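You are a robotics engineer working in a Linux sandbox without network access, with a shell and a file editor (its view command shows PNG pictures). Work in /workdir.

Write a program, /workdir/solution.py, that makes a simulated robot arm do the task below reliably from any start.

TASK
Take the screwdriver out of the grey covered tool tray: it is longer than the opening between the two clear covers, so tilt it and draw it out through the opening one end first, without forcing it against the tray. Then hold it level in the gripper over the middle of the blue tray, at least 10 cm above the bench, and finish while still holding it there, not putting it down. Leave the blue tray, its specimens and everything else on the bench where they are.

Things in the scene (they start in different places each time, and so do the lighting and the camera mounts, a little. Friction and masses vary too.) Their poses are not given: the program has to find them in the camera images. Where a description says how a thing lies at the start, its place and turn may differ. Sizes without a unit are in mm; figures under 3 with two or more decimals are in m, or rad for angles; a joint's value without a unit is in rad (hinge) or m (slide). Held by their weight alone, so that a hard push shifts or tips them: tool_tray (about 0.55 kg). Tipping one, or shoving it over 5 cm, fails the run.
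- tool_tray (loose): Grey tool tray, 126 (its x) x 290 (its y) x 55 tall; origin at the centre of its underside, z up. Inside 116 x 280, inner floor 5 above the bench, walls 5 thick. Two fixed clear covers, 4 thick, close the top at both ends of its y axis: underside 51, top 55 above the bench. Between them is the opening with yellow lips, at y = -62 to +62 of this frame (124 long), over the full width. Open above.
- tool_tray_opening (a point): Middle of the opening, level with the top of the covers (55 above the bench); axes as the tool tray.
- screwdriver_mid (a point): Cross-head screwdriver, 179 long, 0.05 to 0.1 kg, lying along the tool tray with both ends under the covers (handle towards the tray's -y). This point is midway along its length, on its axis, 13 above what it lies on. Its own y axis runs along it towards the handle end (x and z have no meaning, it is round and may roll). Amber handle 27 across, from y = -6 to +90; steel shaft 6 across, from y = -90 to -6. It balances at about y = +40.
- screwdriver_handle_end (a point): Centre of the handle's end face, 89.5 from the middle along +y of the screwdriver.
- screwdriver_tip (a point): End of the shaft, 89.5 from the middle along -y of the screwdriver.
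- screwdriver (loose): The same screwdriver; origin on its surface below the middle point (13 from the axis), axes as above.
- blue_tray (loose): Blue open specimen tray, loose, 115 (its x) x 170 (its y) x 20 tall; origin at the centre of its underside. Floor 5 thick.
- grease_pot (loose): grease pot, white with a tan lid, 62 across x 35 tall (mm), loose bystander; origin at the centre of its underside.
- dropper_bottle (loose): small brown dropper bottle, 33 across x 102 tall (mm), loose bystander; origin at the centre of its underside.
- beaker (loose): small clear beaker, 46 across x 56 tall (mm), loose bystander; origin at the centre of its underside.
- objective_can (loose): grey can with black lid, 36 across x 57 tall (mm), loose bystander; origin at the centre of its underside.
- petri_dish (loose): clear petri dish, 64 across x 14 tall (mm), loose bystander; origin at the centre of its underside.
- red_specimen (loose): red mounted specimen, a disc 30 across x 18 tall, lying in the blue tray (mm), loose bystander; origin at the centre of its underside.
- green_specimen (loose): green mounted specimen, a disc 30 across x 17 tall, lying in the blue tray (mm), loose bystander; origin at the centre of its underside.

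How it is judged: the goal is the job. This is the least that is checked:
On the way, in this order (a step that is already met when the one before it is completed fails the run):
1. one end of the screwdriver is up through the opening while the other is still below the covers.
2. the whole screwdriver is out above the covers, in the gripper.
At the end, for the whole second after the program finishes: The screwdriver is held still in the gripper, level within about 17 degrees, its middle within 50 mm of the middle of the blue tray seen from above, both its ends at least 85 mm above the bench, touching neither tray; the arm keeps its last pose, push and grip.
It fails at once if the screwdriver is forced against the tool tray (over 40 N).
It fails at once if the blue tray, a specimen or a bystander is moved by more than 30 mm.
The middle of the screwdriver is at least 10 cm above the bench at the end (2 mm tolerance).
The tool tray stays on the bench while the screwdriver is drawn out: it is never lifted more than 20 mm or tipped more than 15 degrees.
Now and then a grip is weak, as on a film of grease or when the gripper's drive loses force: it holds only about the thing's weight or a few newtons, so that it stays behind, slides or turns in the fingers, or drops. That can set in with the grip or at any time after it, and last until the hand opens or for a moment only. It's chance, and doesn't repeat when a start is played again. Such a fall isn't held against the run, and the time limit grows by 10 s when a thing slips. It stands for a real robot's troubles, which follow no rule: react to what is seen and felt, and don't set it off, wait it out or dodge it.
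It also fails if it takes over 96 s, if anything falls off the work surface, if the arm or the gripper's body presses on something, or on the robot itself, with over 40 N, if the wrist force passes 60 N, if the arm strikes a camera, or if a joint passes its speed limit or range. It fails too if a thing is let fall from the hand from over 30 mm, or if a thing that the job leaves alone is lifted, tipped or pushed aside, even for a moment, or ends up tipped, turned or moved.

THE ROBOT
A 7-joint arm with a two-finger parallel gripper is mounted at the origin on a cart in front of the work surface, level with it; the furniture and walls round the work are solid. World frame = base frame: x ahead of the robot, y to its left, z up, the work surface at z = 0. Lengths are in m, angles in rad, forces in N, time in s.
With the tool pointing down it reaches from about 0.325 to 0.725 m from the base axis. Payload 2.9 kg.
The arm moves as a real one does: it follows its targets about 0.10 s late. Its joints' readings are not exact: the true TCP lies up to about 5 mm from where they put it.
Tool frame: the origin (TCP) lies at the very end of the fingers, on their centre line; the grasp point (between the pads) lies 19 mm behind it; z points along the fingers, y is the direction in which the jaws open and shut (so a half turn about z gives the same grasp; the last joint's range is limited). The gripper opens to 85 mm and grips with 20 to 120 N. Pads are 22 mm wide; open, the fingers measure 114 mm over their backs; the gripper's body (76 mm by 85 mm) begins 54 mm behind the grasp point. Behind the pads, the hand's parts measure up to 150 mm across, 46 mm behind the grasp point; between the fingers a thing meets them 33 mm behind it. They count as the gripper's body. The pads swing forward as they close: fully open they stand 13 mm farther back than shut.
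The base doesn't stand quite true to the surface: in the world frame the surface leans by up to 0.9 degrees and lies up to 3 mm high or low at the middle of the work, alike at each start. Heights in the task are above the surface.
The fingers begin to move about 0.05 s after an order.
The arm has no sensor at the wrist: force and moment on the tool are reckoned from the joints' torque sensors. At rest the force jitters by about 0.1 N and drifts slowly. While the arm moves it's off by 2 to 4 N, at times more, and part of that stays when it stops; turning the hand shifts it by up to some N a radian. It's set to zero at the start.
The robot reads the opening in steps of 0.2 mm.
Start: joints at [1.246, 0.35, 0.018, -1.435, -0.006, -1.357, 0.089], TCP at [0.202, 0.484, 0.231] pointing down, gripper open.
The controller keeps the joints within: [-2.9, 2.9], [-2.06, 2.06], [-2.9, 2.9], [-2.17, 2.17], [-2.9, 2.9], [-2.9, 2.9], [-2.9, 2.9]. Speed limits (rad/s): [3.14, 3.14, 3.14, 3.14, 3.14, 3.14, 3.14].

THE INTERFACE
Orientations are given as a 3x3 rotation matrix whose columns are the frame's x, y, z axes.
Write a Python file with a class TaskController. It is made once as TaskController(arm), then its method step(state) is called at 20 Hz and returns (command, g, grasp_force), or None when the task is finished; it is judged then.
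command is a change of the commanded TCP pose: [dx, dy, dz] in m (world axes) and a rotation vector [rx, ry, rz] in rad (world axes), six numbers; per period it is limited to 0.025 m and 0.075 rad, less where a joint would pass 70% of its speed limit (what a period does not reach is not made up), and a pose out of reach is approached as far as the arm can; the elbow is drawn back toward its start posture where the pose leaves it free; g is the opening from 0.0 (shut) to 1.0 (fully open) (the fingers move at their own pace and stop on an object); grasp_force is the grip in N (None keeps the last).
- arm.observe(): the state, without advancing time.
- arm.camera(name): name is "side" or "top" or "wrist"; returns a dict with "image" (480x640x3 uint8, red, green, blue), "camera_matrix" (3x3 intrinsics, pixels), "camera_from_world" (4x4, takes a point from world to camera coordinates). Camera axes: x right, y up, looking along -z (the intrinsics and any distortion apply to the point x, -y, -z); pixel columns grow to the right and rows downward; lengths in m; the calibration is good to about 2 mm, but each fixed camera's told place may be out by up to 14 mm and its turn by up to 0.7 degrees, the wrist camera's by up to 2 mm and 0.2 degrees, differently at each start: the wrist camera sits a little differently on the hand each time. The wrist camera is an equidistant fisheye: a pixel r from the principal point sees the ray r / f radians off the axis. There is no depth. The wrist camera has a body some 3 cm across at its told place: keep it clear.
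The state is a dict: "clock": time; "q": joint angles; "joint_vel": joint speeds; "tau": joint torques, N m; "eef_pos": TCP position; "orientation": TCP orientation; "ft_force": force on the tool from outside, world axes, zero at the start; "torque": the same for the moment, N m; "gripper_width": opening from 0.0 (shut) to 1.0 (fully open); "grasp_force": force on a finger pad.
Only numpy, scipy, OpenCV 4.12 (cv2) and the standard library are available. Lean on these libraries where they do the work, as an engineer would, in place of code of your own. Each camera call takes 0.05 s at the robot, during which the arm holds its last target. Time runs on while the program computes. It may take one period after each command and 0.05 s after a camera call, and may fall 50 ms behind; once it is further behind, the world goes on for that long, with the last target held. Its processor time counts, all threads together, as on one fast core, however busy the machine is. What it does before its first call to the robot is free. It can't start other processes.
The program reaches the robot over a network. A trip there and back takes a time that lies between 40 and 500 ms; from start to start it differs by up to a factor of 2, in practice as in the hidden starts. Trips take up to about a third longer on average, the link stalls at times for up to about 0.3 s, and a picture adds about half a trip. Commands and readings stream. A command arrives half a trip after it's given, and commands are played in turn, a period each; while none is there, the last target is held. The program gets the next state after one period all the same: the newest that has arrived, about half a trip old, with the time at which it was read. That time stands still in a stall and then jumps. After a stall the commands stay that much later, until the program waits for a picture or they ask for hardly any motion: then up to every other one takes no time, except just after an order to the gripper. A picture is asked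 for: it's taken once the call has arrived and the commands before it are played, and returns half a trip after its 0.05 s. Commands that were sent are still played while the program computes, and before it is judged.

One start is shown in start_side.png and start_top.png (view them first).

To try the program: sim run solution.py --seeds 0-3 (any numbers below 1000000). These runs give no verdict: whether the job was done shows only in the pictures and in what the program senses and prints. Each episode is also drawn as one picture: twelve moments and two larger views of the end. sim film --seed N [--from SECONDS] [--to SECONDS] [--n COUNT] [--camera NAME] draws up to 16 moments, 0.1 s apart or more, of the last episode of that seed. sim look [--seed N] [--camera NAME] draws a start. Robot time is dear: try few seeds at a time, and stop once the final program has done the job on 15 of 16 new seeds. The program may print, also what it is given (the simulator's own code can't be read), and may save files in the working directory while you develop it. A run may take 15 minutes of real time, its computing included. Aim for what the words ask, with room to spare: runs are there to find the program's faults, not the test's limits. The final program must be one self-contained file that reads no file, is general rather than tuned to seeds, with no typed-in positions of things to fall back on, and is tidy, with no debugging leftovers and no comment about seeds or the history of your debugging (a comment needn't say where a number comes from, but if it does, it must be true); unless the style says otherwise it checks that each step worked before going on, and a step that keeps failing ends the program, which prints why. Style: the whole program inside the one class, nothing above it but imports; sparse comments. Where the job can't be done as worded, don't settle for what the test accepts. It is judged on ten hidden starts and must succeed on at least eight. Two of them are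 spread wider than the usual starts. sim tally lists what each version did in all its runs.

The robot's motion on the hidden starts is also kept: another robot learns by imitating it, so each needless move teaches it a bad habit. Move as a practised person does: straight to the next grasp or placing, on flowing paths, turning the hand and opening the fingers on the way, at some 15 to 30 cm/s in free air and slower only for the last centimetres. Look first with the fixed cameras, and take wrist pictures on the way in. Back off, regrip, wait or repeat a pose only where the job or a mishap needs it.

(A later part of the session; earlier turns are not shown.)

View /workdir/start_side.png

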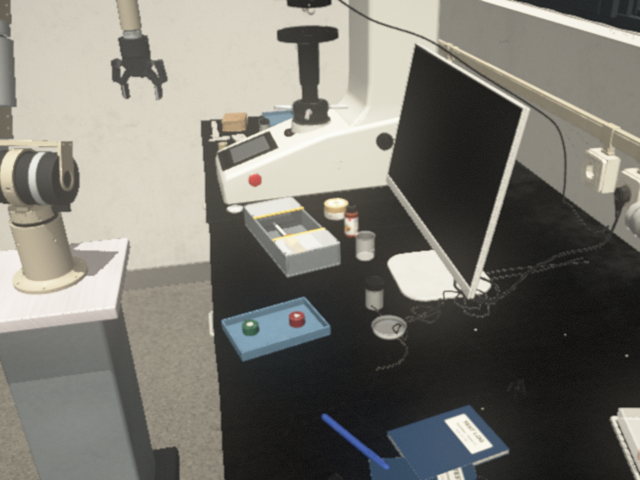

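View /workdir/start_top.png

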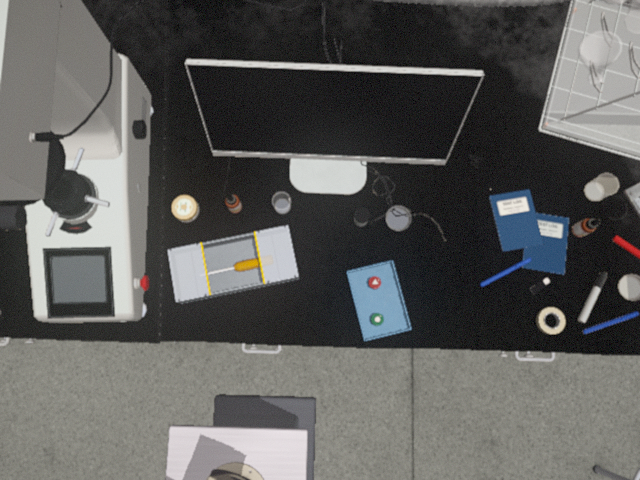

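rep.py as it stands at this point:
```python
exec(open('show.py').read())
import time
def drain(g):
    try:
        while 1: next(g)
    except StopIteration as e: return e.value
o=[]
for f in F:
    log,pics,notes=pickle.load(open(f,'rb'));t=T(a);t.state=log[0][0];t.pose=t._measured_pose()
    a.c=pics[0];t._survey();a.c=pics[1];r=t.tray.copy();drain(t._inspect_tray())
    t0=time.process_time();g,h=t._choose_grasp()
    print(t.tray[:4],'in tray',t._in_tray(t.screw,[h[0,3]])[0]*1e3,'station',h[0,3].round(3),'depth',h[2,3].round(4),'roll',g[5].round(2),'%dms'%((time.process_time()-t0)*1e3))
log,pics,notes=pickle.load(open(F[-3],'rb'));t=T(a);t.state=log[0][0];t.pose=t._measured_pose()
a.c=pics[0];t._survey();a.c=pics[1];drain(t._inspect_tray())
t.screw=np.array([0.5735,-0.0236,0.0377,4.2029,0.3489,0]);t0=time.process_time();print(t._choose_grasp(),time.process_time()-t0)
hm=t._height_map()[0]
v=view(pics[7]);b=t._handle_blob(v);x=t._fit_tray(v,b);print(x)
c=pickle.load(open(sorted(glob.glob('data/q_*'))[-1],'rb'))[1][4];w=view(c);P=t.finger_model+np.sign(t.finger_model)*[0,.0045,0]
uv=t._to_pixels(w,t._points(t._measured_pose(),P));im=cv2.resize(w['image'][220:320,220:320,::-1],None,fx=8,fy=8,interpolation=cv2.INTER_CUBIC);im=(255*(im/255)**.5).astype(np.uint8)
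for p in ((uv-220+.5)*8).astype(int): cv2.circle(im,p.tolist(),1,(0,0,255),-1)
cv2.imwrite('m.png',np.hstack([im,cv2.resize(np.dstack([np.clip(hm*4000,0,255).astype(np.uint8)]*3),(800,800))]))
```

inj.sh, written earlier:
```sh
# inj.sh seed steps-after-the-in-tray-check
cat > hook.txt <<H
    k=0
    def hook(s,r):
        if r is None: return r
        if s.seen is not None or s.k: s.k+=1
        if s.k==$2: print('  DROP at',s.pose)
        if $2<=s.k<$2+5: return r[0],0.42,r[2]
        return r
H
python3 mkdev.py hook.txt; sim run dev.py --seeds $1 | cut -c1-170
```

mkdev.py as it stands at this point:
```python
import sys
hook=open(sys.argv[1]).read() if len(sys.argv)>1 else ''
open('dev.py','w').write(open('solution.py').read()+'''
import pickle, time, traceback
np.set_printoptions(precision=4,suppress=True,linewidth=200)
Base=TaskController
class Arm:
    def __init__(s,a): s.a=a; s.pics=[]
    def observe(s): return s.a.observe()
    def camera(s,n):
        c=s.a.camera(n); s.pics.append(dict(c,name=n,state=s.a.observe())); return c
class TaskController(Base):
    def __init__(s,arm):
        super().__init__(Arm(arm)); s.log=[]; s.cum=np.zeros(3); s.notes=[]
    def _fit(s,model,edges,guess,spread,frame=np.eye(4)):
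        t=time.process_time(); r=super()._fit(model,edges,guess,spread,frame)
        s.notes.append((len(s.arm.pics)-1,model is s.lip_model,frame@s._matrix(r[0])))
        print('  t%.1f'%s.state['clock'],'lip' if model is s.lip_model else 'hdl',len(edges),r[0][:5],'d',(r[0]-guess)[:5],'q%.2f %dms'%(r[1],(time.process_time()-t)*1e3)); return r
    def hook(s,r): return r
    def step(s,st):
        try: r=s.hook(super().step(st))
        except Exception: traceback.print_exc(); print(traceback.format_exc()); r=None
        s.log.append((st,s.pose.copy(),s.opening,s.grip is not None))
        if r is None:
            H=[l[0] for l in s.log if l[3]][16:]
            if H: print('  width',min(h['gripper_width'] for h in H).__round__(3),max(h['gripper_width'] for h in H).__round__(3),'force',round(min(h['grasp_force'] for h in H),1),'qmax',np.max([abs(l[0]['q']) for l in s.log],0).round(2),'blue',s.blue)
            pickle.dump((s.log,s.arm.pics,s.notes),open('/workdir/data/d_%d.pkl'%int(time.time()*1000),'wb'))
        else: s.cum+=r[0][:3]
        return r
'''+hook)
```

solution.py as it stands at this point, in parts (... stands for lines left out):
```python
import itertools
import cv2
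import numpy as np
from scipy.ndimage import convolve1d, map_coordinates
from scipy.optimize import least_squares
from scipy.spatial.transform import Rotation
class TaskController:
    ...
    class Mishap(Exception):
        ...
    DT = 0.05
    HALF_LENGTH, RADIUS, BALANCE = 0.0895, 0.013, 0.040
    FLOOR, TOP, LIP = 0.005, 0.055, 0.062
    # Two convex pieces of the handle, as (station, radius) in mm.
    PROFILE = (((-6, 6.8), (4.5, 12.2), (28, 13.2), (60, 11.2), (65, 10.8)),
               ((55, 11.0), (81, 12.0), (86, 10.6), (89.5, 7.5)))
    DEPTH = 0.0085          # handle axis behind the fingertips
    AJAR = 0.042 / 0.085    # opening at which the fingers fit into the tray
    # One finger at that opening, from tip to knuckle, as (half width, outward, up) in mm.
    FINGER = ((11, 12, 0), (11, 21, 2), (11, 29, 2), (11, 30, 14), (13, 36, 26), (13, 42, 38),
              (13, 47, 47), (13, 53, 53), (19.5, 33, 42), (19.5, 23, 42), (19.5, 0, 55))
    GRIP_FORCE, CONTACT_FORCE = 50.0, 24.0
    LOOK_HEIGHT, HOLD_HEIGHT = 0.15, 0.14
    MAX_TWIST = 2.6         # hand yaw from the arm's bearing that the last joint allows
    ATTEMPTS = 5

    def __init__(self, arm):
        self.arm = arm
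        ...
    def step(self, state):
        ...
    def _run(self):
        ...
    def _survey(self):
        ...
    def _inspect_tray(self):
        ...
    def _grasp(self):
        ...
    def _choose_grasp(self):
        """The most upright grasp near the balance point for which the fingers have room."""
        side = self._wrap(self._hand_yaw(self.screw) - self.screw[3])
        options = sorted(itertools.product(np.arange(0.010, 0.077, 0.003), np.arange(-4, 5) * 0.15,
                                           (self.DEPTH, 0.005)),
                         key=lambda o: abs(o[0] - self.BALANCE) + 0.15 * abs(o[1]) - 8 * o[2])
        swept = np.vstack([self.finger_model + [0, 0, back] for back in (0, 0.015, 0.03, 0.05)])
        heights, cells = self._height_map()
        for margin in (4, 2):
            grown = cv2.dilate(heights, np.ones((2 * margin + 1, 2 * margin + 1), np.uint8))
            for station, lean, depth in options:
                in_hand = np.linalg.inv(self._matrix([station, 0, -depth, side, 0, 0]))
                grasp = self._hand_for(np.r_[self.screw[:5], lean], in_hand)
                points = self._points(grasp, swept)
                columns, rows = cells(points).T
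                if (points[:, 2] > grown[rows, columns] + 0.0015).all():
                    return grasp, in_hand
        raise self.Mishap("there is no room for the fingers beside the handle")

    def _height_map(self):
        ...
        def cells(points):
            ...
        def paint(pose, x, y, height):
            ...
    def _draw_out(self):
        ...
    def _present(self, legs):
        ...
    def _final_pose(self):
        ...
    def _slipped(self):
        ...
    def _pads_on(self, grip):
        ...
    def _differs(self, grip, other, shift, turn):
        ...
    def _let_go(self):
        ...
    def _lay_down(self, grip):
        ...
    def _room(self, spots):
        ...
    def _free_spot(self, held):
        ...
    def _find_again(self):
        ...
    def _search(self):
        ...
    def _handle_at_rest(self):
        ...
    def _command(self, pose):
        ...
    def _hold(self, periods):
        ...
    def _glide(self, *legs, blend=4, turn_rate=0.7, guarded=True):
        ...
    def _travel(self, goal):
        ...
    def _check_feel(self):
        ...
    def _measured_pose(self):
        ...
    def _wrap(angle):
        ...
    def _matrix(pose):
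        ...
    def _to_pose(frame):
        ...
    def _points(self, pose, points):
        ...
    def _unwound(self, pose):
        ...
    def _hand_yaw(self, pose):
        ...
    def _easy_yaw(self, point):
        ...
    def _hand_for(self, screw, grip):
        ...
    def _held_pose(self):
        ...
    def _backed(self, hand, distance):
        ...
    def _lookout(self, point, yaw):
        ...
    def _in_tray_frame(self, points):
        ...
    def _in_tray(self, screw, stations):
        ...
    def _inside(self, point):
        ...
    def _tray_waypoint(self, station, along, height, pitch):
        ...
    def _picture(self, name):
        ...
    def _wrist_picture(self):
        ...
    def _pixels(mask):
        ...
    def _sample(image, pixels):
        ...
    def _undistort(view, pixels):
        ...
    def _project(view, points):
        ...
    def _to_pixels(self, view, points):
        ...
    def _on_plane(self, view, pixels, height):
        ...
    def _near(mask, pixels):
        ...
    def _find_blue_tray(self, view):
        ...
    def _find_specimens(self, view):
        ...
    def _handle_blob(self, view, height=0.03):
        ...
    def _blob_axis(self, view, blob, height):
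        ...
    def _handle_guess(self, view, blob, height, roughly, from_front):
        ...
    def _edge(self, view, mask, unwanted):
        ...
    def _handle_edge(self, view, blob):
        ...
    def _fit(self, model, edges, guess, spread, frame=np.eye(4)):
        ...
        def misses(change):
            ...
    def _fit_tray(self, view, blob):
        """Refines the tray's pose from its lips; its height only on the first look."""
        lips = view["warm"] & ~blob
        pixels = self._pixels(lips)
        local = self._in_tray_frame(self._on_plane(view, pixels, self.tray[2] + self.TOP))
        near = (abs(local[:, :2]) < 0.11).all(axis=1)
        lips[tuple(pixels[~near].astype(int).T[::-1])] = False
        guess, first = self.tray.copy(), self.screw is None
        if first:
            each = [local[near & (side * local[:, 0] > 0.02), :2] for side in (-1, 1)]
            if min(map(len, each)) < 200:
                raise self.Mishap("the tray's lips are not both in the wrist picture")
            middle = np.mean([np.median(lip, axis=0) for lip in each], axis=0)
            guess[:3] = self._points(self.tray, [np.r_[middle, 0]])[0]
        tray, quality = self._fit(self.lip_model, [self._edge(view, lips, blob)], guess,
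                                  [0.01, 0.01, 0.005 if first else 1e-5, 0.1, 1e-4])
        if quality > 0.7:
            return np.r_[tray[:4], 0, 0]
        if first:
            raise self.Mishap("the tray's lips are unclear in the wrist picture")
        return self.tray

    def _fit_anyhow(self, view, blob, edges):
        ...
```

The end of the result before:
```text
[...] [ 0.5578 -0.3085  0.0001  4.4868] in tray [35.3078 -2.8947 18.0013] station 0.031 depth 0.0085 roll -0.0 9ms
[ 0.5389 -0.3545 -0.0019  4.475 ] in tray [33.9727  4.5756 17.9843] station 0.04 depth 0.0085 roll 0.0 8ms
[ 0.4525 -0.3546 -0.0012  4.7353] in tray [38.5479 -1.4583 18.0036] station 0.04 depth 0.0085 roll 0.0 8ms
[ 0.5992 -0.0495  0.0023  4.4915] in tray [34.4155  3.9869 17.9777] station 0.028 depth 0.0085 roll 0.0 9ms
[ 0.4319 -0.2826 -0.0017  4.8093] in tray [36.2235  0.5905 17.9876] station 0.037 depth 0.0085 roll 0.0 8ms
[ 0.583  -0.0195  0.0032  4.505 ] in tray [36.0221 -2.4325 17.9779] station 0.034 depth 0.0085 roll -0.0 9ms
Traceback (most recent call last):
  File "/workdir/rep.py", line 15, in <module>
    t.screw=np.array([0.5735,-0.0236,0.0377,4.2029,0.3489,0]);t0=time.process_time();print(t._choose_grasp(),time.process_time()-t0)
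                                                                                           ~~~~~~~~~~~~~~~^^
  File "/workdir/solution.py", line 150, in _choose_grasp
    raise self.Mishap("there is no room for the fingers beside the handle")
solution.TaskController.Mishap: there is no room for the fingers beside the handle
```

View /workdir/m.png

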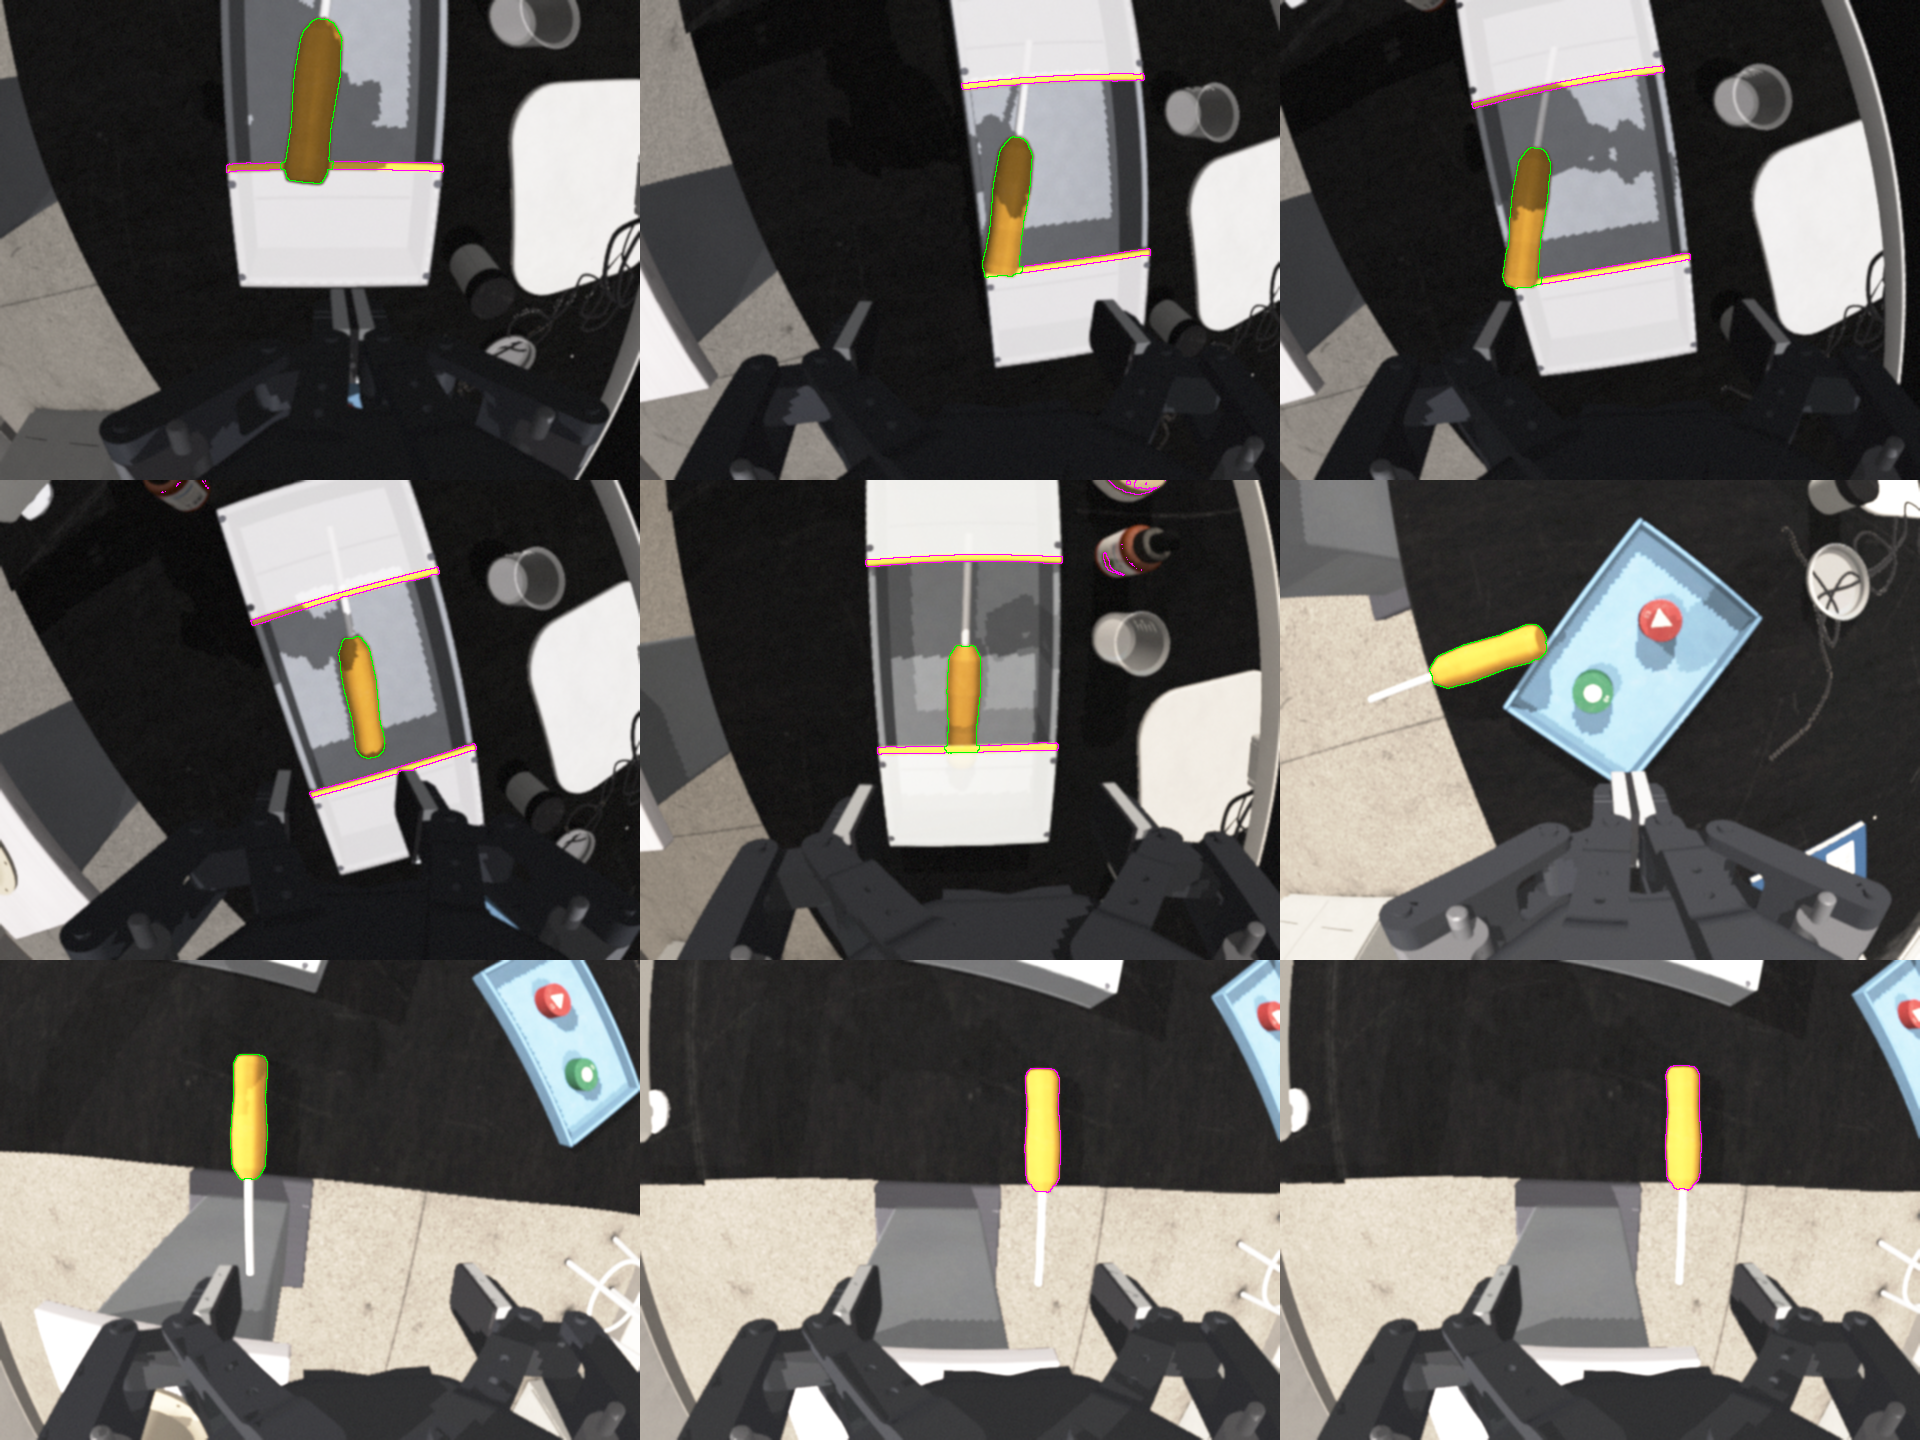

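```bash
cd /workdir; python3 - <<'E'
s=open('solution.py').read()
def rep(a,b):
    global s
    assert s.count(a)==1,a
    s=s.replace(a,b)
rep("""np.arange(0.010, 0.077, 0.003), np.arange(-4, 5) * 0.15,
                                           (self.DEPTH, 0.005)),""","""np.arange(0.010, 0.083, 0.003), np.arange(-3, 4) * 0.13,
                                           (self.DEPTH, 0.0055, 0.003)),""")
rep("0.15 * abs(o[1])","0.08 * abs(o[1])")
rep("""                points = self._points(grasp, swept)
""","""                if lean and np.linalg.norm(self._backed(grasp, 0.33)[:2]) > 0.66:
                    continue    # the wrist would lean out over the back of the bench
                points = self._points(grasp, swept)
""")
open('solution.py','w').write(s)
E
python3 rep.py | cut -c1-200 | tail -14
```

View /workdir/m.png

```text
[ 0.4773 -0.0922  0.002   4.4666] in tray [36.6558  5.9691 17.9744] station 0.04 depth 0.0085 roll 0.0 10ms
[ 0.5742 -0.3029  0.0006  4.6356] in tray [37.1054  2.3143 17.9944] station 0.031 depth 0.0085 roll -0.0 9ms
[ 0.4483 -0.0614  0.0025  4.6453] in tray [36.2967 -7.4057 17.9906] station 0.031 depth 0.0085 roll 0.13 12ms
[ 0.5578 -0.3085  0.0001  4.4868] in tray [35.3078 -2.8947 18.0013] station 0.031 depth 0.0085 roll -0.0 9ms
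[ 0.5389 -0.3545 -0.0019  4.475 ] in tray [33.9727  4.5756 17.9843] station 0.04 depth 0.0085 roll 0.0 8ms
[ 0.4525 -0.3546 -0.0012  4.7353] in tray [38.5479 -1.4583 18.0036] station 0.04 depth 0.0085 roll 0.0 9ms
[ 0.5992 -0.0495  0.0023  4.4915] in tray [34.4155  3.9869 17.9777] station 0.028 depth 0.0085 roll 0.0 9ms
[ 0.4319 -0.2826 -0.0017  4.8093] in tray [36.2235  0.5905 17.9876] station 0.037 depth 0.0085 roll 0.0 8ms
[ 0.583  -0.0195  0.0032  4.505 ] in tray [36.0221 -2.4325 17.9779] station 0.034 depth 0.0085 roll -0.0 9ms
(array([ 0.5354, -0.0918,  0.0629,  1.0613, -0.3489, -0.    ]), array([[-1.   ,  0.   , -0.   ,  0.082],
       [-0.   , -1.   , -0.   ,  0.   ],
       [ 0.   ,  0.   ,  1.   ,  0.003],
       [ 0.   ,  0.   ,  0.   ,  1.   ]])) 0.0828812619999999
[ 0.5992 -0.0495  0.0023  4.4915  0.      0.    ]
```

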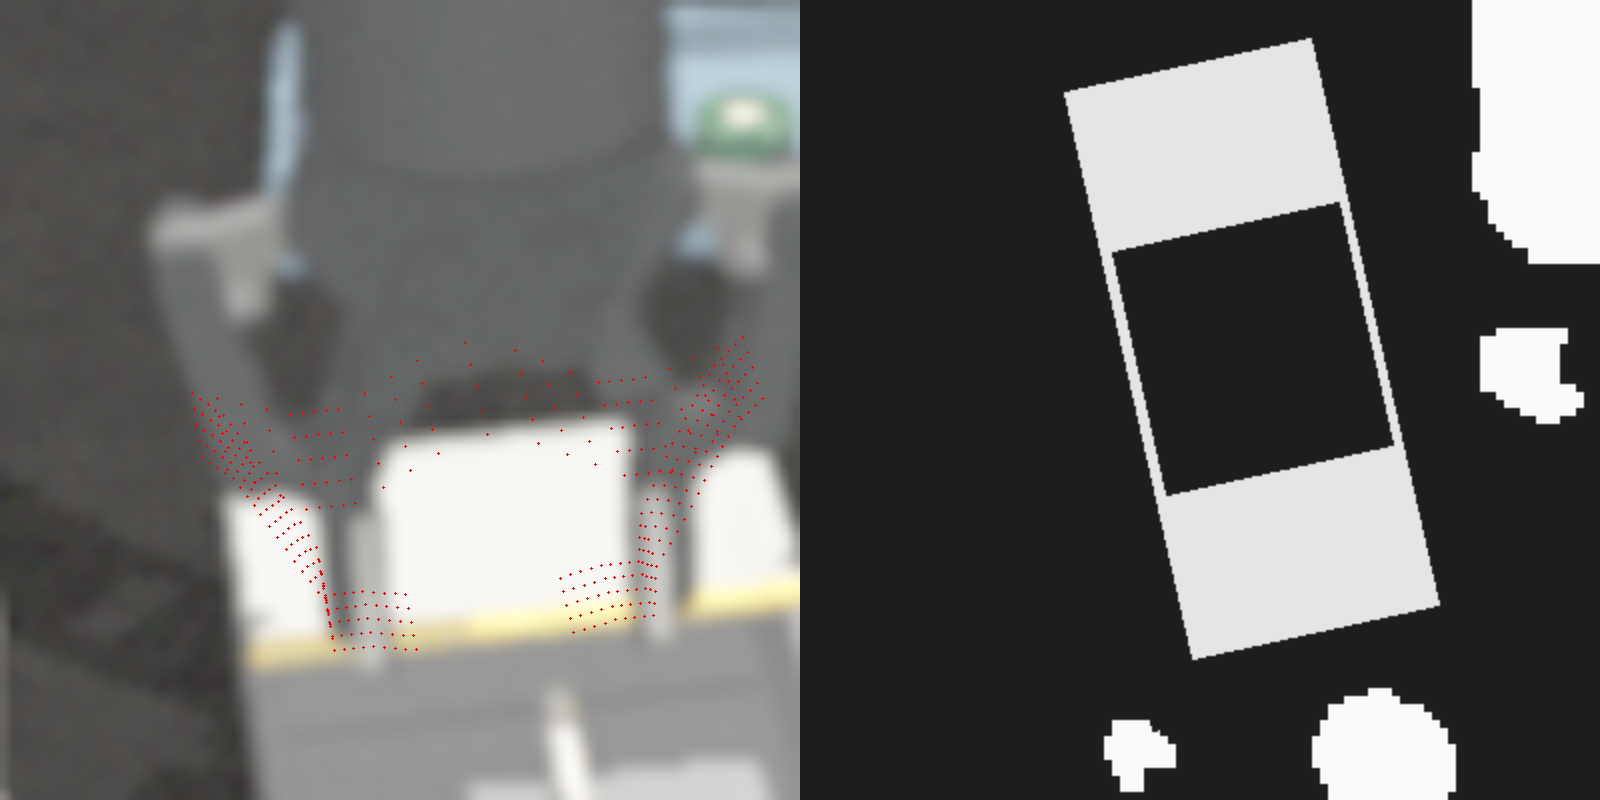

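```bash
cd /workdir; python3 - <<'E'
s=open('solution.py').read()
a=s.index("    FINGER = (");b=s.index("    GRIP_FORCE, C")
s=s[:a]+"""    FINGER = ((11, 12, 0), (11, 21, 2), (11, 28, 2), (11, 33, 4), (13, 36, 38), (13, 42, 46),
              (13, 51, 48), (13, 53, 53), (19.5, 33, 42), (19.5, 23, 42), (19.5, 0, 55))
"""+s[b:]
open('solution.py','w').write(s)
s=open('mkdev.py').read()
s=s.replace("    def hook(s,r): return r\n","""    def hook(s,r): return r
    def _choose_grasp(s):
        g,h=super()._choose_grasp(); print('  grasp',g,'station %.3f depth %.4f'%(h[0,3],h[2,3])); return g,h
""").replace("        print('  t%.1f'","        if r[1]>.75 or len(edges)==1 and spread[0]!=.03 or spread[1]<.005: print('  t%.1f'")
open('mkdev.py','w').write(s)
E
python3 rep.py | cut -c1-200 | grep -v 'roll -\?0.0 '; bash inj.sh 21 22;  bash inj.sh 23 50; bash inj.sh 24 58; bash inj.sh 25 64
```

```text
(array([ 0.5354, -0.0918,  0.0629,  1.0613, -0.3489, -0.    ]), array([[-1.   ,  0.   , -0.   ,  0.082],
       [-0.   , -1.   , -0.   ,  0.   ],
       [ 0.   ,  0.   ,  1.   ,  0.003],
       [ 0.   ,  0.   ,  0.   ,  1.   ]])) 0.08426527200000011
[ 0.5992 -0.0495  0.0023  4.4915  0.      0.    ]
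seed 21: ran (15.42 s)
  peaks (forces smoothed over 0.04 s; joint_speed as a share of its limit): {'wrist_N': 5.97, 'joint_speed': 0.24}
  printed:
    Traceback (most recent call last):
      File "/workdir/dev.py", line 703, in step
        try: r=s.hook(super().step(st))
                      ~~~~~~~~~~~~^^^^
      File "/workdir/dev.py", line 62, in step
        command = next(self.program, None)
      File "/workdir/dev.py", line 76, in _run
        yield from self._find_again()
      File "/workdir/dev.py", line 322, in _find_again
        screw, _ = self._fit_anyhow(view, blob, edges)
                   ~~~~~~~~~~~~~~~~^^^^^^^^^^^^^^^^^^^
      File "/workdir/dev.py", line 674, in _fit_anyhow
        screw, quality = self._fit(self.handle_model, edges, guess, [0.03, 0.03, 0.02, 0.3, 0.2])
        ^^^^^^^^^^^^^^
    TypeError: cannot unpack non-iterable NoneType object
      t4.0 lip 1 [ 0.5992 -0.0495  0.0023  4.4915  0.    ] d [ 0.0044 -0.001   0.0023  0.0058  0.    ] q1.00 11ms
      t4.0 hdl 1 [ 0.5999 -0.0563  0.0203  4.5547 -0.0001] d [ 0.0001 -0.0003 -0.     -0.0045 -0.0001] q0.98 4ms
      grasp [ 0.5955 -0.084   0.0118  1.4131  0.0001  0.    ] station 0.028 depth 0.0085
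      t7.1 hdl 1 [ 0.0263  0.0001  0.009  -3.133  -0.0999] d [-0.0017  0.0001  0.0005  0.0086 -0.0999] q0.91 3ms
      DROP at [ 0.59   -0.0905  0.0665  1.35   -0.4343 -0.    ]
    Attempt 1, 8.9 s: the screwdriver is no longer between the fingers
    Traceback (most recent call last):
      File "/workdir/dev.py", line 703, in step
        try: r=s.hook(super().step(st))
                      ~~~~~~~~~~~~^^^^
      File "/workdir/dev.py", line 62, in step
        command = next(self.program, None)
      File "/workdir/dev.py", line 76, in _run
        yield from self._find_again()
      File "/workdir/dev.py", line 322, in _find_again
        screw, _ = self._fit_anyhow(view, blob, edges)
                   ~~~~~~~~~~~~~~~~^^^^^^^^^^^^^^^^^^^
      File "/workdir/dev.py", line 674, in _fit_anyhow
        screw, quality = self._fit(self.handle_model, edges, guess, [0.03, 0.03, 0.02, 0.3, 0.2])
        ^^^^^^^^^^^^^^
    TypeError: cannot unpack non-iterable NoneType object
    
      width 0.264 0.42 force 0.0 qmax [1.24 0.78 0.21 1.69 0.32 1.36 1.5 ] blue [ 0.5578 -0.4296  0.0023  1.8428  0.      0.    ]
seed 21 drawn, picture: /workdir/pics/film_26_21.png
1 run
seed 23: ran (16.76 s, 0.05 s of it while the program computed)
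  peaks (forces smoothed over 0.04 s; joint_speed as a share of its limit): {'wrist_N': 9.0, 'joint_speed': 0.24}
  printed:
    Traceback (most recent call last):
      File "/workdir/dev.py", line 703, in step
        try: r=s.hook(super().step(st))
                      ~~~~~~~~~~~~^^^^
      File "/workdir/dev.py", line 62, in step
        command = next(self.program, None)
      File "/workdir/dev.py", line 76, in _run
        yield from self._find_again()
      File "/workdir/dev.py", line 322, in _find_again
        screw, _ = self._fit_anyhow(view, blob, edges)
                   ~~~~~~~~~~~~~~~~^^^^^^^^^^^^^^^^^^^
      File "/workdir/dev.py", line 674, in _fit_anyhow
        screw, quality = self._fit(self.handle_model, edges, guess, [0.03, 0.03, 0.02, 0.3, 0.2])
        ^^^^^^^^^^^^^^
    TypeError: cannot unpack non-iterable NoneType object
      t4.2 lip 1 [ 0.583  -0.0195  0.0032  4.505  -0.    ] d [-0.0085  0.0022  0.0032  0.0227 -0.    ] q0.90 15ms
      t4.2 hdl 1 [ 0.5819 -0.0214  0.0212  4.4523 -0.0001] d [ 0.0001  0.0005 -0.      0.     -0.0001] q1.00 4ms
      grasp [ 0.5732 -0.0543  0.0127  1.3107  0.0001 -0.    ] station 0.034 depth 0.0085
      t7.6 hdl 1 [ 0.0327  0.      0.0122  3.1413 -0.0792] d [-0.0013  0.      0.0037 -0.0003 -0.0792] q0.89 7ms
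      DROP at [ 0.5213 -0.276   0.1348  1.3628 -0.063   0.    ]
    Attempt 1, 11.6 s: the screwdriver is no longer between the fingers
    Traceback (most recent call last):
      File "/workdir/dev.py", line 703, in step
        try: r=s.hook(super().step(st))
                      ~~~~~~~~~~~~^^^^
      File "/workdir/dev.py", line 62, in step
        command = next(self.program, None)
      File "/workdir/dev.py", line 76, in _run
        yield from self._find_again()
      File "/workdir/dev.py", line 322, in _find_again
        screw, _ = self._fit_anyhow(view, blob, edges)
                   ~~~~~~~~~~~~~~~~^^^^^^^^^^^^^^^^^^^
      File "/workdir/dev.py", line 674, in _fit_anyhow
        screw, quality = self._fit(self.handle_model, edges, guess, [0.03, 0.03, 0.02, 0.3, 0.2])
        ^^^^^^^^^^^^^^
    TypeError: cannot unpack non-iterable NoneType object
    
      width 0.264 0.42 force 0.0 qmax [1.24 0.74 0.23 1.71 0.32 1.36 1.98] blue [ 0.4956 -0.3717  0.0032  0.7003  0.      0.    ]
seed 23 drawn, picture: /workdir/pics/film_27_23.png
1 run
seed 24: ran (17.92 s)
  peaks (forces smoothed over 0.04 s; joint_speed as a share of its limit): {'wrist_N': 10.35, 'joint_speed': 0.33}
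  printed:
    Traceback (most recent call last):
      File "/workdir/dev.py", line 703, in step
        try: r=s.hook(super().step(st))
                      ~~~~~~~~~~~~^^^^
      File "/workdir/dev.py", line 62, in step
        command = next(self.program, None)
      File "/workdir/dev.py", line 76, in _run
        yield from self._find_again()
      File "/workdir/dev.py", line 322, in _find_again
        screw, _ = self._fit_anyhow(view, blob, edges)
                   ~~~~~~~~~~~~~~~~^^^^^^^^^^^^^^^^^^^
      File "/workdir/dev.py", line 674, in _fit_anyhow
        screw, quality = self._fit(self.handle_model, edges, guess, [0.03, 0.03, 0.02, 0.3, 0.2])
        ^^^^^^^^^^^^^^
    TypeError: cannot unpack non-iterable NoneType object
      t4.6 lip 1 [ 0.4343 -0.2485 -0.0018  4.725   0.    ] d [ 0.007  -0.0008 -0.0018  0.0087  0.    ] q1.00 7ms
      t4.6 hdl 1 [ 0.4383 -0.2464  0.0162  4.7769 -0.    ] d [ 0.0003 -0.     -0.     -0.0045 -0.    ] q1.00 7ms
      grasp [ 0.4407 -0.2833  0.0077  1.6354  0.     -0.    ] station 0.037 depth 0.0085
      t7.9 hdl 1 [ 0.0376  0.0027  0.0117 -3.1393 -0.0181] d [ 0.0006  0.0027  0.0032  0.0023 -0.0181] q0.92 8ms
      DROP at [ 0.5296 -0.0679  0.1298  1.5827 -0.0443 -0.    ]
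    Attempt 1, 12.2 s: the screwdriver is no longer between the fingers
    Traceback (most recent call last):
      File "/workdir/dev.py", line 703, in step
        try: r=s.hook(super().step(st))
                      ~~~~~~~~~~~~^^^^
      File "/workdir/dev.py", line 62, in step
        command = next(self.program, None)
      File "/workdir/dev.py", line 76, in _run
        yield from self._find_again()
      File "/workdir/dev.py", line 322, in _find_again
        screw, _ = self._fit_anyhow(view, blob, edges)
                   ~~~~~~~~~~~~~~~~^^^^^^^^^^^^^^^^^^^
      File "/workdir/dev.py", line 674, in _fit_anyhow
        screw, quality = self._fit(self.handle_model, edges, guess, [0.03, 0.03, 0.02, 0.3, 0.2])
        ^^^^^^^^^^^^^^
    TypeError: cannot unpack non-iterable NoneType object
    
      width 0.294 0.42 force 0.0 qmax [1.24 0.63 0.5  1.91 0.31 1.36 2.24] blue [ 0.5687  0.0794 -0.0018  2.0579  0.      0.    ]
seed 24 drawn, picture: /workdir/pics/film_28_24.png
1 run
seed 25: ran (12.58 s, 0.05 s of it while the program computed)
  peaks (forces smoothed over 0.04 s; joint_speed as a share of its limit): {'wrist_N': 11.44, 'joint_speed': 0.28}
  printed:
      t4.2 lip 1 [ 0.5576 -0.0852  0.0015  4.6491  0.    ] d [-0.0056  0.0003  0.0015  0.0034  0.    ] q1.00 15ms
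      t4.2 hdl 1 [ 0.5545 -0.0816  0.0195  4.6304  0.0001] d [-0.0002  0.0006  0.     -0.0005  0.0001] q1.00 4ms
      grasp [ 0.5512 -0.1215  0.011   1.4888 -0.0001  0.    ] station 0.040 depth 0.0085
      t7.5 hdl 1 [ 0.0391  0.002   0.0122 -3.1425 -0.0438] d [-0.0009  0.002   0.0037 -0.0009 -0.0438] q0.91 11ms
      t11.1 hdl 1 [ 0.0392  0.0021  0.0129 -3.14   -0.056 ] d [-0.0008  0.0021  0.0044  0.0016 -0.056 ] q0.95 11ms
    Holding the screwdriver level over the blue tray.
      width 0.294 0.294 force 51.0 qmax [1.24 0.71 0.28 1.78 0.33 1.36 1.97] blue [ 0.5641 -0.3693  0.0015  0.0901  0.      0.    ]
seed 25 drawn, picture: /workdir/pics/film_29_25.png
1 run
```

```bash
cd /workdir; python3 - <<'E'
s=open('solution.py').read()
a="""            middle = np.mean([np.median(lip, axis=0) for lip in each], axis=0)
"""
assert a in s
s=s.replace(a,"""            each = [lip[abs(lip[:, 0] - np.median(lip[:, 0])) < 0.008] for lip in each]
            middle = np.mean([np.percentile(lip, [4, 96], axis=0) for lip in each], axis=(0, 1))
""")
open('solution.py','w').write(s)
s=open('mkdev.py').read()
s=s.replace("*1e3)); return r","*1e3))\n        return r").replace("traceback.print_exc(); ","")
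open('mkdev.py','w').write(s)
E
bash inj.sh 21 22;  bash inj.sh 23 50; bash inj.sh 24 58; bash inj.sh 25 50
```

```text
seed 21: ran (20.04 s, 0.28 s of it while the program computed)
  peaks (forces smoothed over 0.04 s; joint_speed as a share of its limit): {'wrist_N': 6.6, 'joint_speed': 0.24}
  printed:
      t4.0 lip 1 [ 0.5992 -0.0495  0.0023  4.4915  0.    ] d [-0.0001  0.      0.0023  0.0058  0.    ] q1.00 8ms
      t4.0 hdl 1 [ 0.5999 -0.0563  0.0203  4.5547 -0.0001] d [ 0.0001 -0.0003 -0.     -0.0045 -0.0001] q0.98 4ms
      grasp [ 0.5955 -0.084   0.0118  1.4131  0.0001 -0.    ] station 0.028 depth 0.0085
      t7.1 hdl 1 [ 0.0274  0.      0.0108  3.1439 -0.0831] d [-0.0006  0.      0.0023  0.0023 -0.0831] q0.92 3ms
      DROP at [ 0.5899 -0.0909  0.0666  1.3499 -0.4348  0.    ]
    Attempt 1, 8.9 s: the screwdriver is no longer between the fingers
      t11.1 hdl 1 [ 0.5732 -0.0225  0.0404  4.1845  0.2216] d [ 0.0002 -0.0027  0.0081  0.0283  0.2216] q0.93 11ms
      t11.1 hdl 1 [ 0.5732 -0.0225  0.0404  4.1845  0.2215] d [0.0069 0.0081 0.0081 0.0282 0.2215] q0.93 15ms
      t12.7 hdl 2 [ 0.5735 -0.0226  0.0406  4.2031  0.3431] d [-0.0022  0.0006  0.0083 -0.0973  0.3431] q0.92 11ms
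      t12.7 hdl 2 [ 0.5735 -0.0226  0.0406  4.2031  0.343 ] d [ 0.0028  0.0121  0.0083 -0.0973  0.343 ] q0.92 15ms
      t12.7 lip 1 [ 0.5991 -0.0492  0.0023  4.492  -0.    ] d [-0.0001  0.0003 -0.      0.0005 -0.    ] q1.00 7ms
      grasp [ 0.5349 -0.0916  0.063   1.0615 -0.3431  0.    ] station 0.082 depth 0.0055
      t18.4 hdl 1 [ 0.0809  0.0006  0.0042  3.1471 -0.0001] d [-0.0011  0.0006 -0.0013  0.0055 -0.0001] q0.99 8ms
    Holding the screwdriver level over the blue tray.
      width 0.264 0.494 force 0.0 qmax [1.24 0.89 0.21 1.69 0.41 1.47 1.73] blue [ 0.5578 -0.4296  0.0023  1.8428  0.      0.    ]
seed 21 drawn, picture: /workdir/pics/film_30_21.png
1 run
seed 23: ran (24.08 s, 0.2 s of it while the program computed)
  peaks (forces smoothed over 0.04 s; joint_speed as a share of its limit): {'wrist_N': 9.0, 'joint_speed': 0.43}
  printed:
      t4.2 lip 1 [ 0.583  -0.0195  0.0032  4.505  -0.    ] d [-0.0093  0.0024  0.0032  0.0227 -0.    ] q0.90 15ms
      t4.2 hdl 1 [ 0.5819 -0.0214  0.0212  4.4523 -0.0001] d [ 0.0001  0.0005 -0.      0.     -0.0001] q1.00 7ms
      grasp [ 0.5732 -0.0543  0.0127  1.3107  0.0001  0.    ] station 0.034 depth 0.0085
      t7.6 hdl 1 [ 0.0327  0.      0.0122  3.1413 -0.08  ] d [-0.0013  0.      0.0037 -0.0003 -0.08  ] q0.89 7ms
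      DROP at [ 0.5213 -0.276   0.1348  1.3628 -0.063  -0.    ]
    Attempt 1, 11.6 s: the screwdriver is no longer between the fingers
      t15.2 hdl 1 [ 0.3206 -0.2277  0.0111  0.2742 -0.1506] d [-0.0123  0.0082 -0.0221  0.0803 -0.1506] q0.99 11ms
      t15.2 hdl 1 [ 0.3206 -0.2277  0.0111  0.2741 -0.1505] d [-0.0092  0.0088 -0.0221  0.0802 -0.1505] q0.99 8ms
      t17.7 hdl 2 [ 0.3219 -0.228   0.0122  0.2016  0.0036] d [-0.0036 -0.0058 -0.021  -0.0038  0.0036] q1.00 11ms
      t17.7 hdl 2 [ 0.3219 -0.228   0.0122  0.2016  0.0033] d [ 0.002  -0.0047 -0.021  -0.0038  0.0033] q1.00 11ms
      t17.7 lip 1 [ 0.583  -0.0195  0.0032  4.505   0.    ] d [0. 0. 0. 0. 0.] q0.00 0ms
      grasp [ 0.37   -0.2182  0.0039  0.2016  0.0036  0.    ] station -0.049 depth 0.0085
      t22.6 hdl 1 [-0.0517  0.0004  0.0163 -0.0045 -0.0366] d [-0.0027  0.0004  0.0078 -0.0045 -0.0366] q0.92 7ms
    Holding the screwdriver level over the blue tray.
      width 0.264 0.494 force 0.0 qmax [1.24 0.74 0.23 2.03 0.32 1.36 1.98] blue [ 0.4976 -0.3652  0.0032  0.7136  0.      0.    ]
seed 23 drawn, picture: /workdir/pics/film_31_23.png
1 run
seed 24: ran (23.8 s, 0.12 s of it while the program computed)
  peaks (forces smoothed over 0.04 s; joint_speed as a share of its limit): {'wrist_N': 10.35, 'joint_speed': 0.33}
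  printed:
      t4.6 lip 1 [ 0.4343 -0.2485 -0.0018  4.725   0.    ] d [ 0.0006 -0.0009 -0.0018  0.0088  0.    ] q1.00 11ms
      t4.6 hdl 1 [ 0.4383 -0.2464  0.0162  4.7769 -0.    ] d [ 0.0003 -0.     -0.     -0.0045 -0.    ] q1.00 4ms
      grasp [ 0.4407 -0.2833  0.0077  1.6354  0.      0.    ] station 0.037 depth 0.0085
      t7.9 hdl 1 [ 0.0376  0.0027  0.0116  3.1439 -0.0174] d [ 0.0006  0.0027  0.0031  0.0023 -0.0174] q0.92 7ms
      DROP at [ 0.5297 -0.0679  0.1298  1.5828 -0.0443  0.    ]
    Attempt 1, 12.2 s: the screwdriver is no longer between the fingers
      t16.4 hdl 1 [ 0.5164 -0.0126  0.0092  4.5055  0.0354] d [ 0.0015 -0.0004 -0.0189 -0.0045  0.0354] q1.00 7ms
      t16.4 hdl 1 [ 0.5164 -0.0126  0.0092  4.5055  0.0354] d [ 0.001  -0.0029 -0.0189 -0.0045  0.0354] q1.00 7ms
      t18.0 hdl 2 [ 0.5155 -0.0126  0.0185  4.5156 -0.0736] d [-0.0016 -0.     -0.0097 -0.0091 -0.0736] q0.99 7ms
      t18.0 hdl 2 [ 0.5155 -0.0126  0.0185  4.5156 -0.0734] d [-0.002  -0.0025 -0.0097 -0.0091 -0.0734] q0.99 7ms
      t18.0 lip 1 [ 0.4343 -0.2485 -0.0018  4.725   0.    ] d [0. 0. 0. 0. 0.] q0.00 0ms
      grasp [ 0.5078 -0.0511  0.0071  1.374   0.0736  0.    ] station 0.040 depth 0.0085
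      t22.3 hdl 1 [0.0393 0.0024 0.0072 3.1363 0.0293] d [-0.0007  0.0024 -0.0013 -0.0053  0.0293] q0.94 8ms
    Holding the screwdriver level over the blue tray.
      width 0.294 0.494 force 0.0 qmax [1.24 0.63 0.5  1.91 0.31 1.36 2.24] blue [ 0.5679  0.0798 -0.0018  2.068   0.      0.    ]
seed 24 drawn, picture: /workdir/pics/film_32_24.png
1 run
seed 25: ran (20.03 s, 0.27 s of it while the program computed)
  peaks (forces smoothed over 0.04 s; joint_speed as a share of its limit): {'wrist_N': 11.36, 'joint_speed': 0.35}
  printed:
      t4.2 lip 1 [ 0.5575 -0.0852  0.0015  4.6491  0.    ] d [ 0.0002 -0.0001  0.0015  0.0034  0.    ] q1.00 7ms
      t4.2 hdl 1 [ 0.5545 -0.0816  0.0195  4.6304  0.0001] d [-0.0002  0.0006  0.     -0.0005  0.0001] q1.00 4ms
      grasp [ 0.5512 -0.1215  0.011   1.4888 -0.0001  0.    ] station 0.040 depth 0.0085
      t7.4 hdl 1 [ 0.0391  0.002   0.0122 -3.1425 -0.0447] d [-0.0009  0.002   0.0037 -0.0009 -0.0447] q0.91 12ms
      DROP at [ 0.5594 -0.3545  0.1332  1.5071 -0.0345 -0.    ]
    Attempt 1, 11.1 s: the screwdriver is no longer between the fingers
      t12.7 hdl 1 [ 0.5582 -0.3336  0.0183  4.6784 -0.0242] d [ 0.0002  0.0016 -0.0132  0.001  -0.0242] q1.00 8ms
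      t12.7 hdl 1 [ 0.5582 -0.3336  0.0183  4.6784 -0.0242] d [ 0.     -0.0032 -0.0132  0.001  -0.0242] q1.00 8ms
      t14.2 hdl 2 [ 0.5582 -0.3337  0.0187  4.6798 -0.0325] d [-0.0021  0.0012 -0.0128 -0.0047 -0.0325] q0.99 7ms
      t14.2 hdl 2 [ 0.5582 -0.3337  0.0187  4.6798 -0.0316] d [-0.0022 -0.003  -0.0128 -0.0047 -0.0316] q0.99 8ms
      t14.2 lip 1 [ 0.5575 -0.0852  0.0015  4.6491  0.    ] d [0. 0. 0. 0. 0.] q0.00 4ms
      grasp [ 0.5572 -0.4065  0.011   1.5382  0.0325 -0.26  ] station 0.073 depth 0.0055
      t18.3 hdl 1 [ 0.069   0.0016  0.0103  3.1382 -0.0217] d [-0.004   0.0016  0.0048 -0.0034 -0.0217] q1.00 8ms
    Holding the screwdriver level over the blue tray.
      width 0.292 0.494 force 0.0 qmax [1.24 0.9  0.28 1.78 0.33 1.52 2.24] blue [ 0.5666 -0.3716  0.0015  0.0943  0.      0.    ]
seed 25 drawn, picture: /workdir/pics/film_33_25.png
1 run
```

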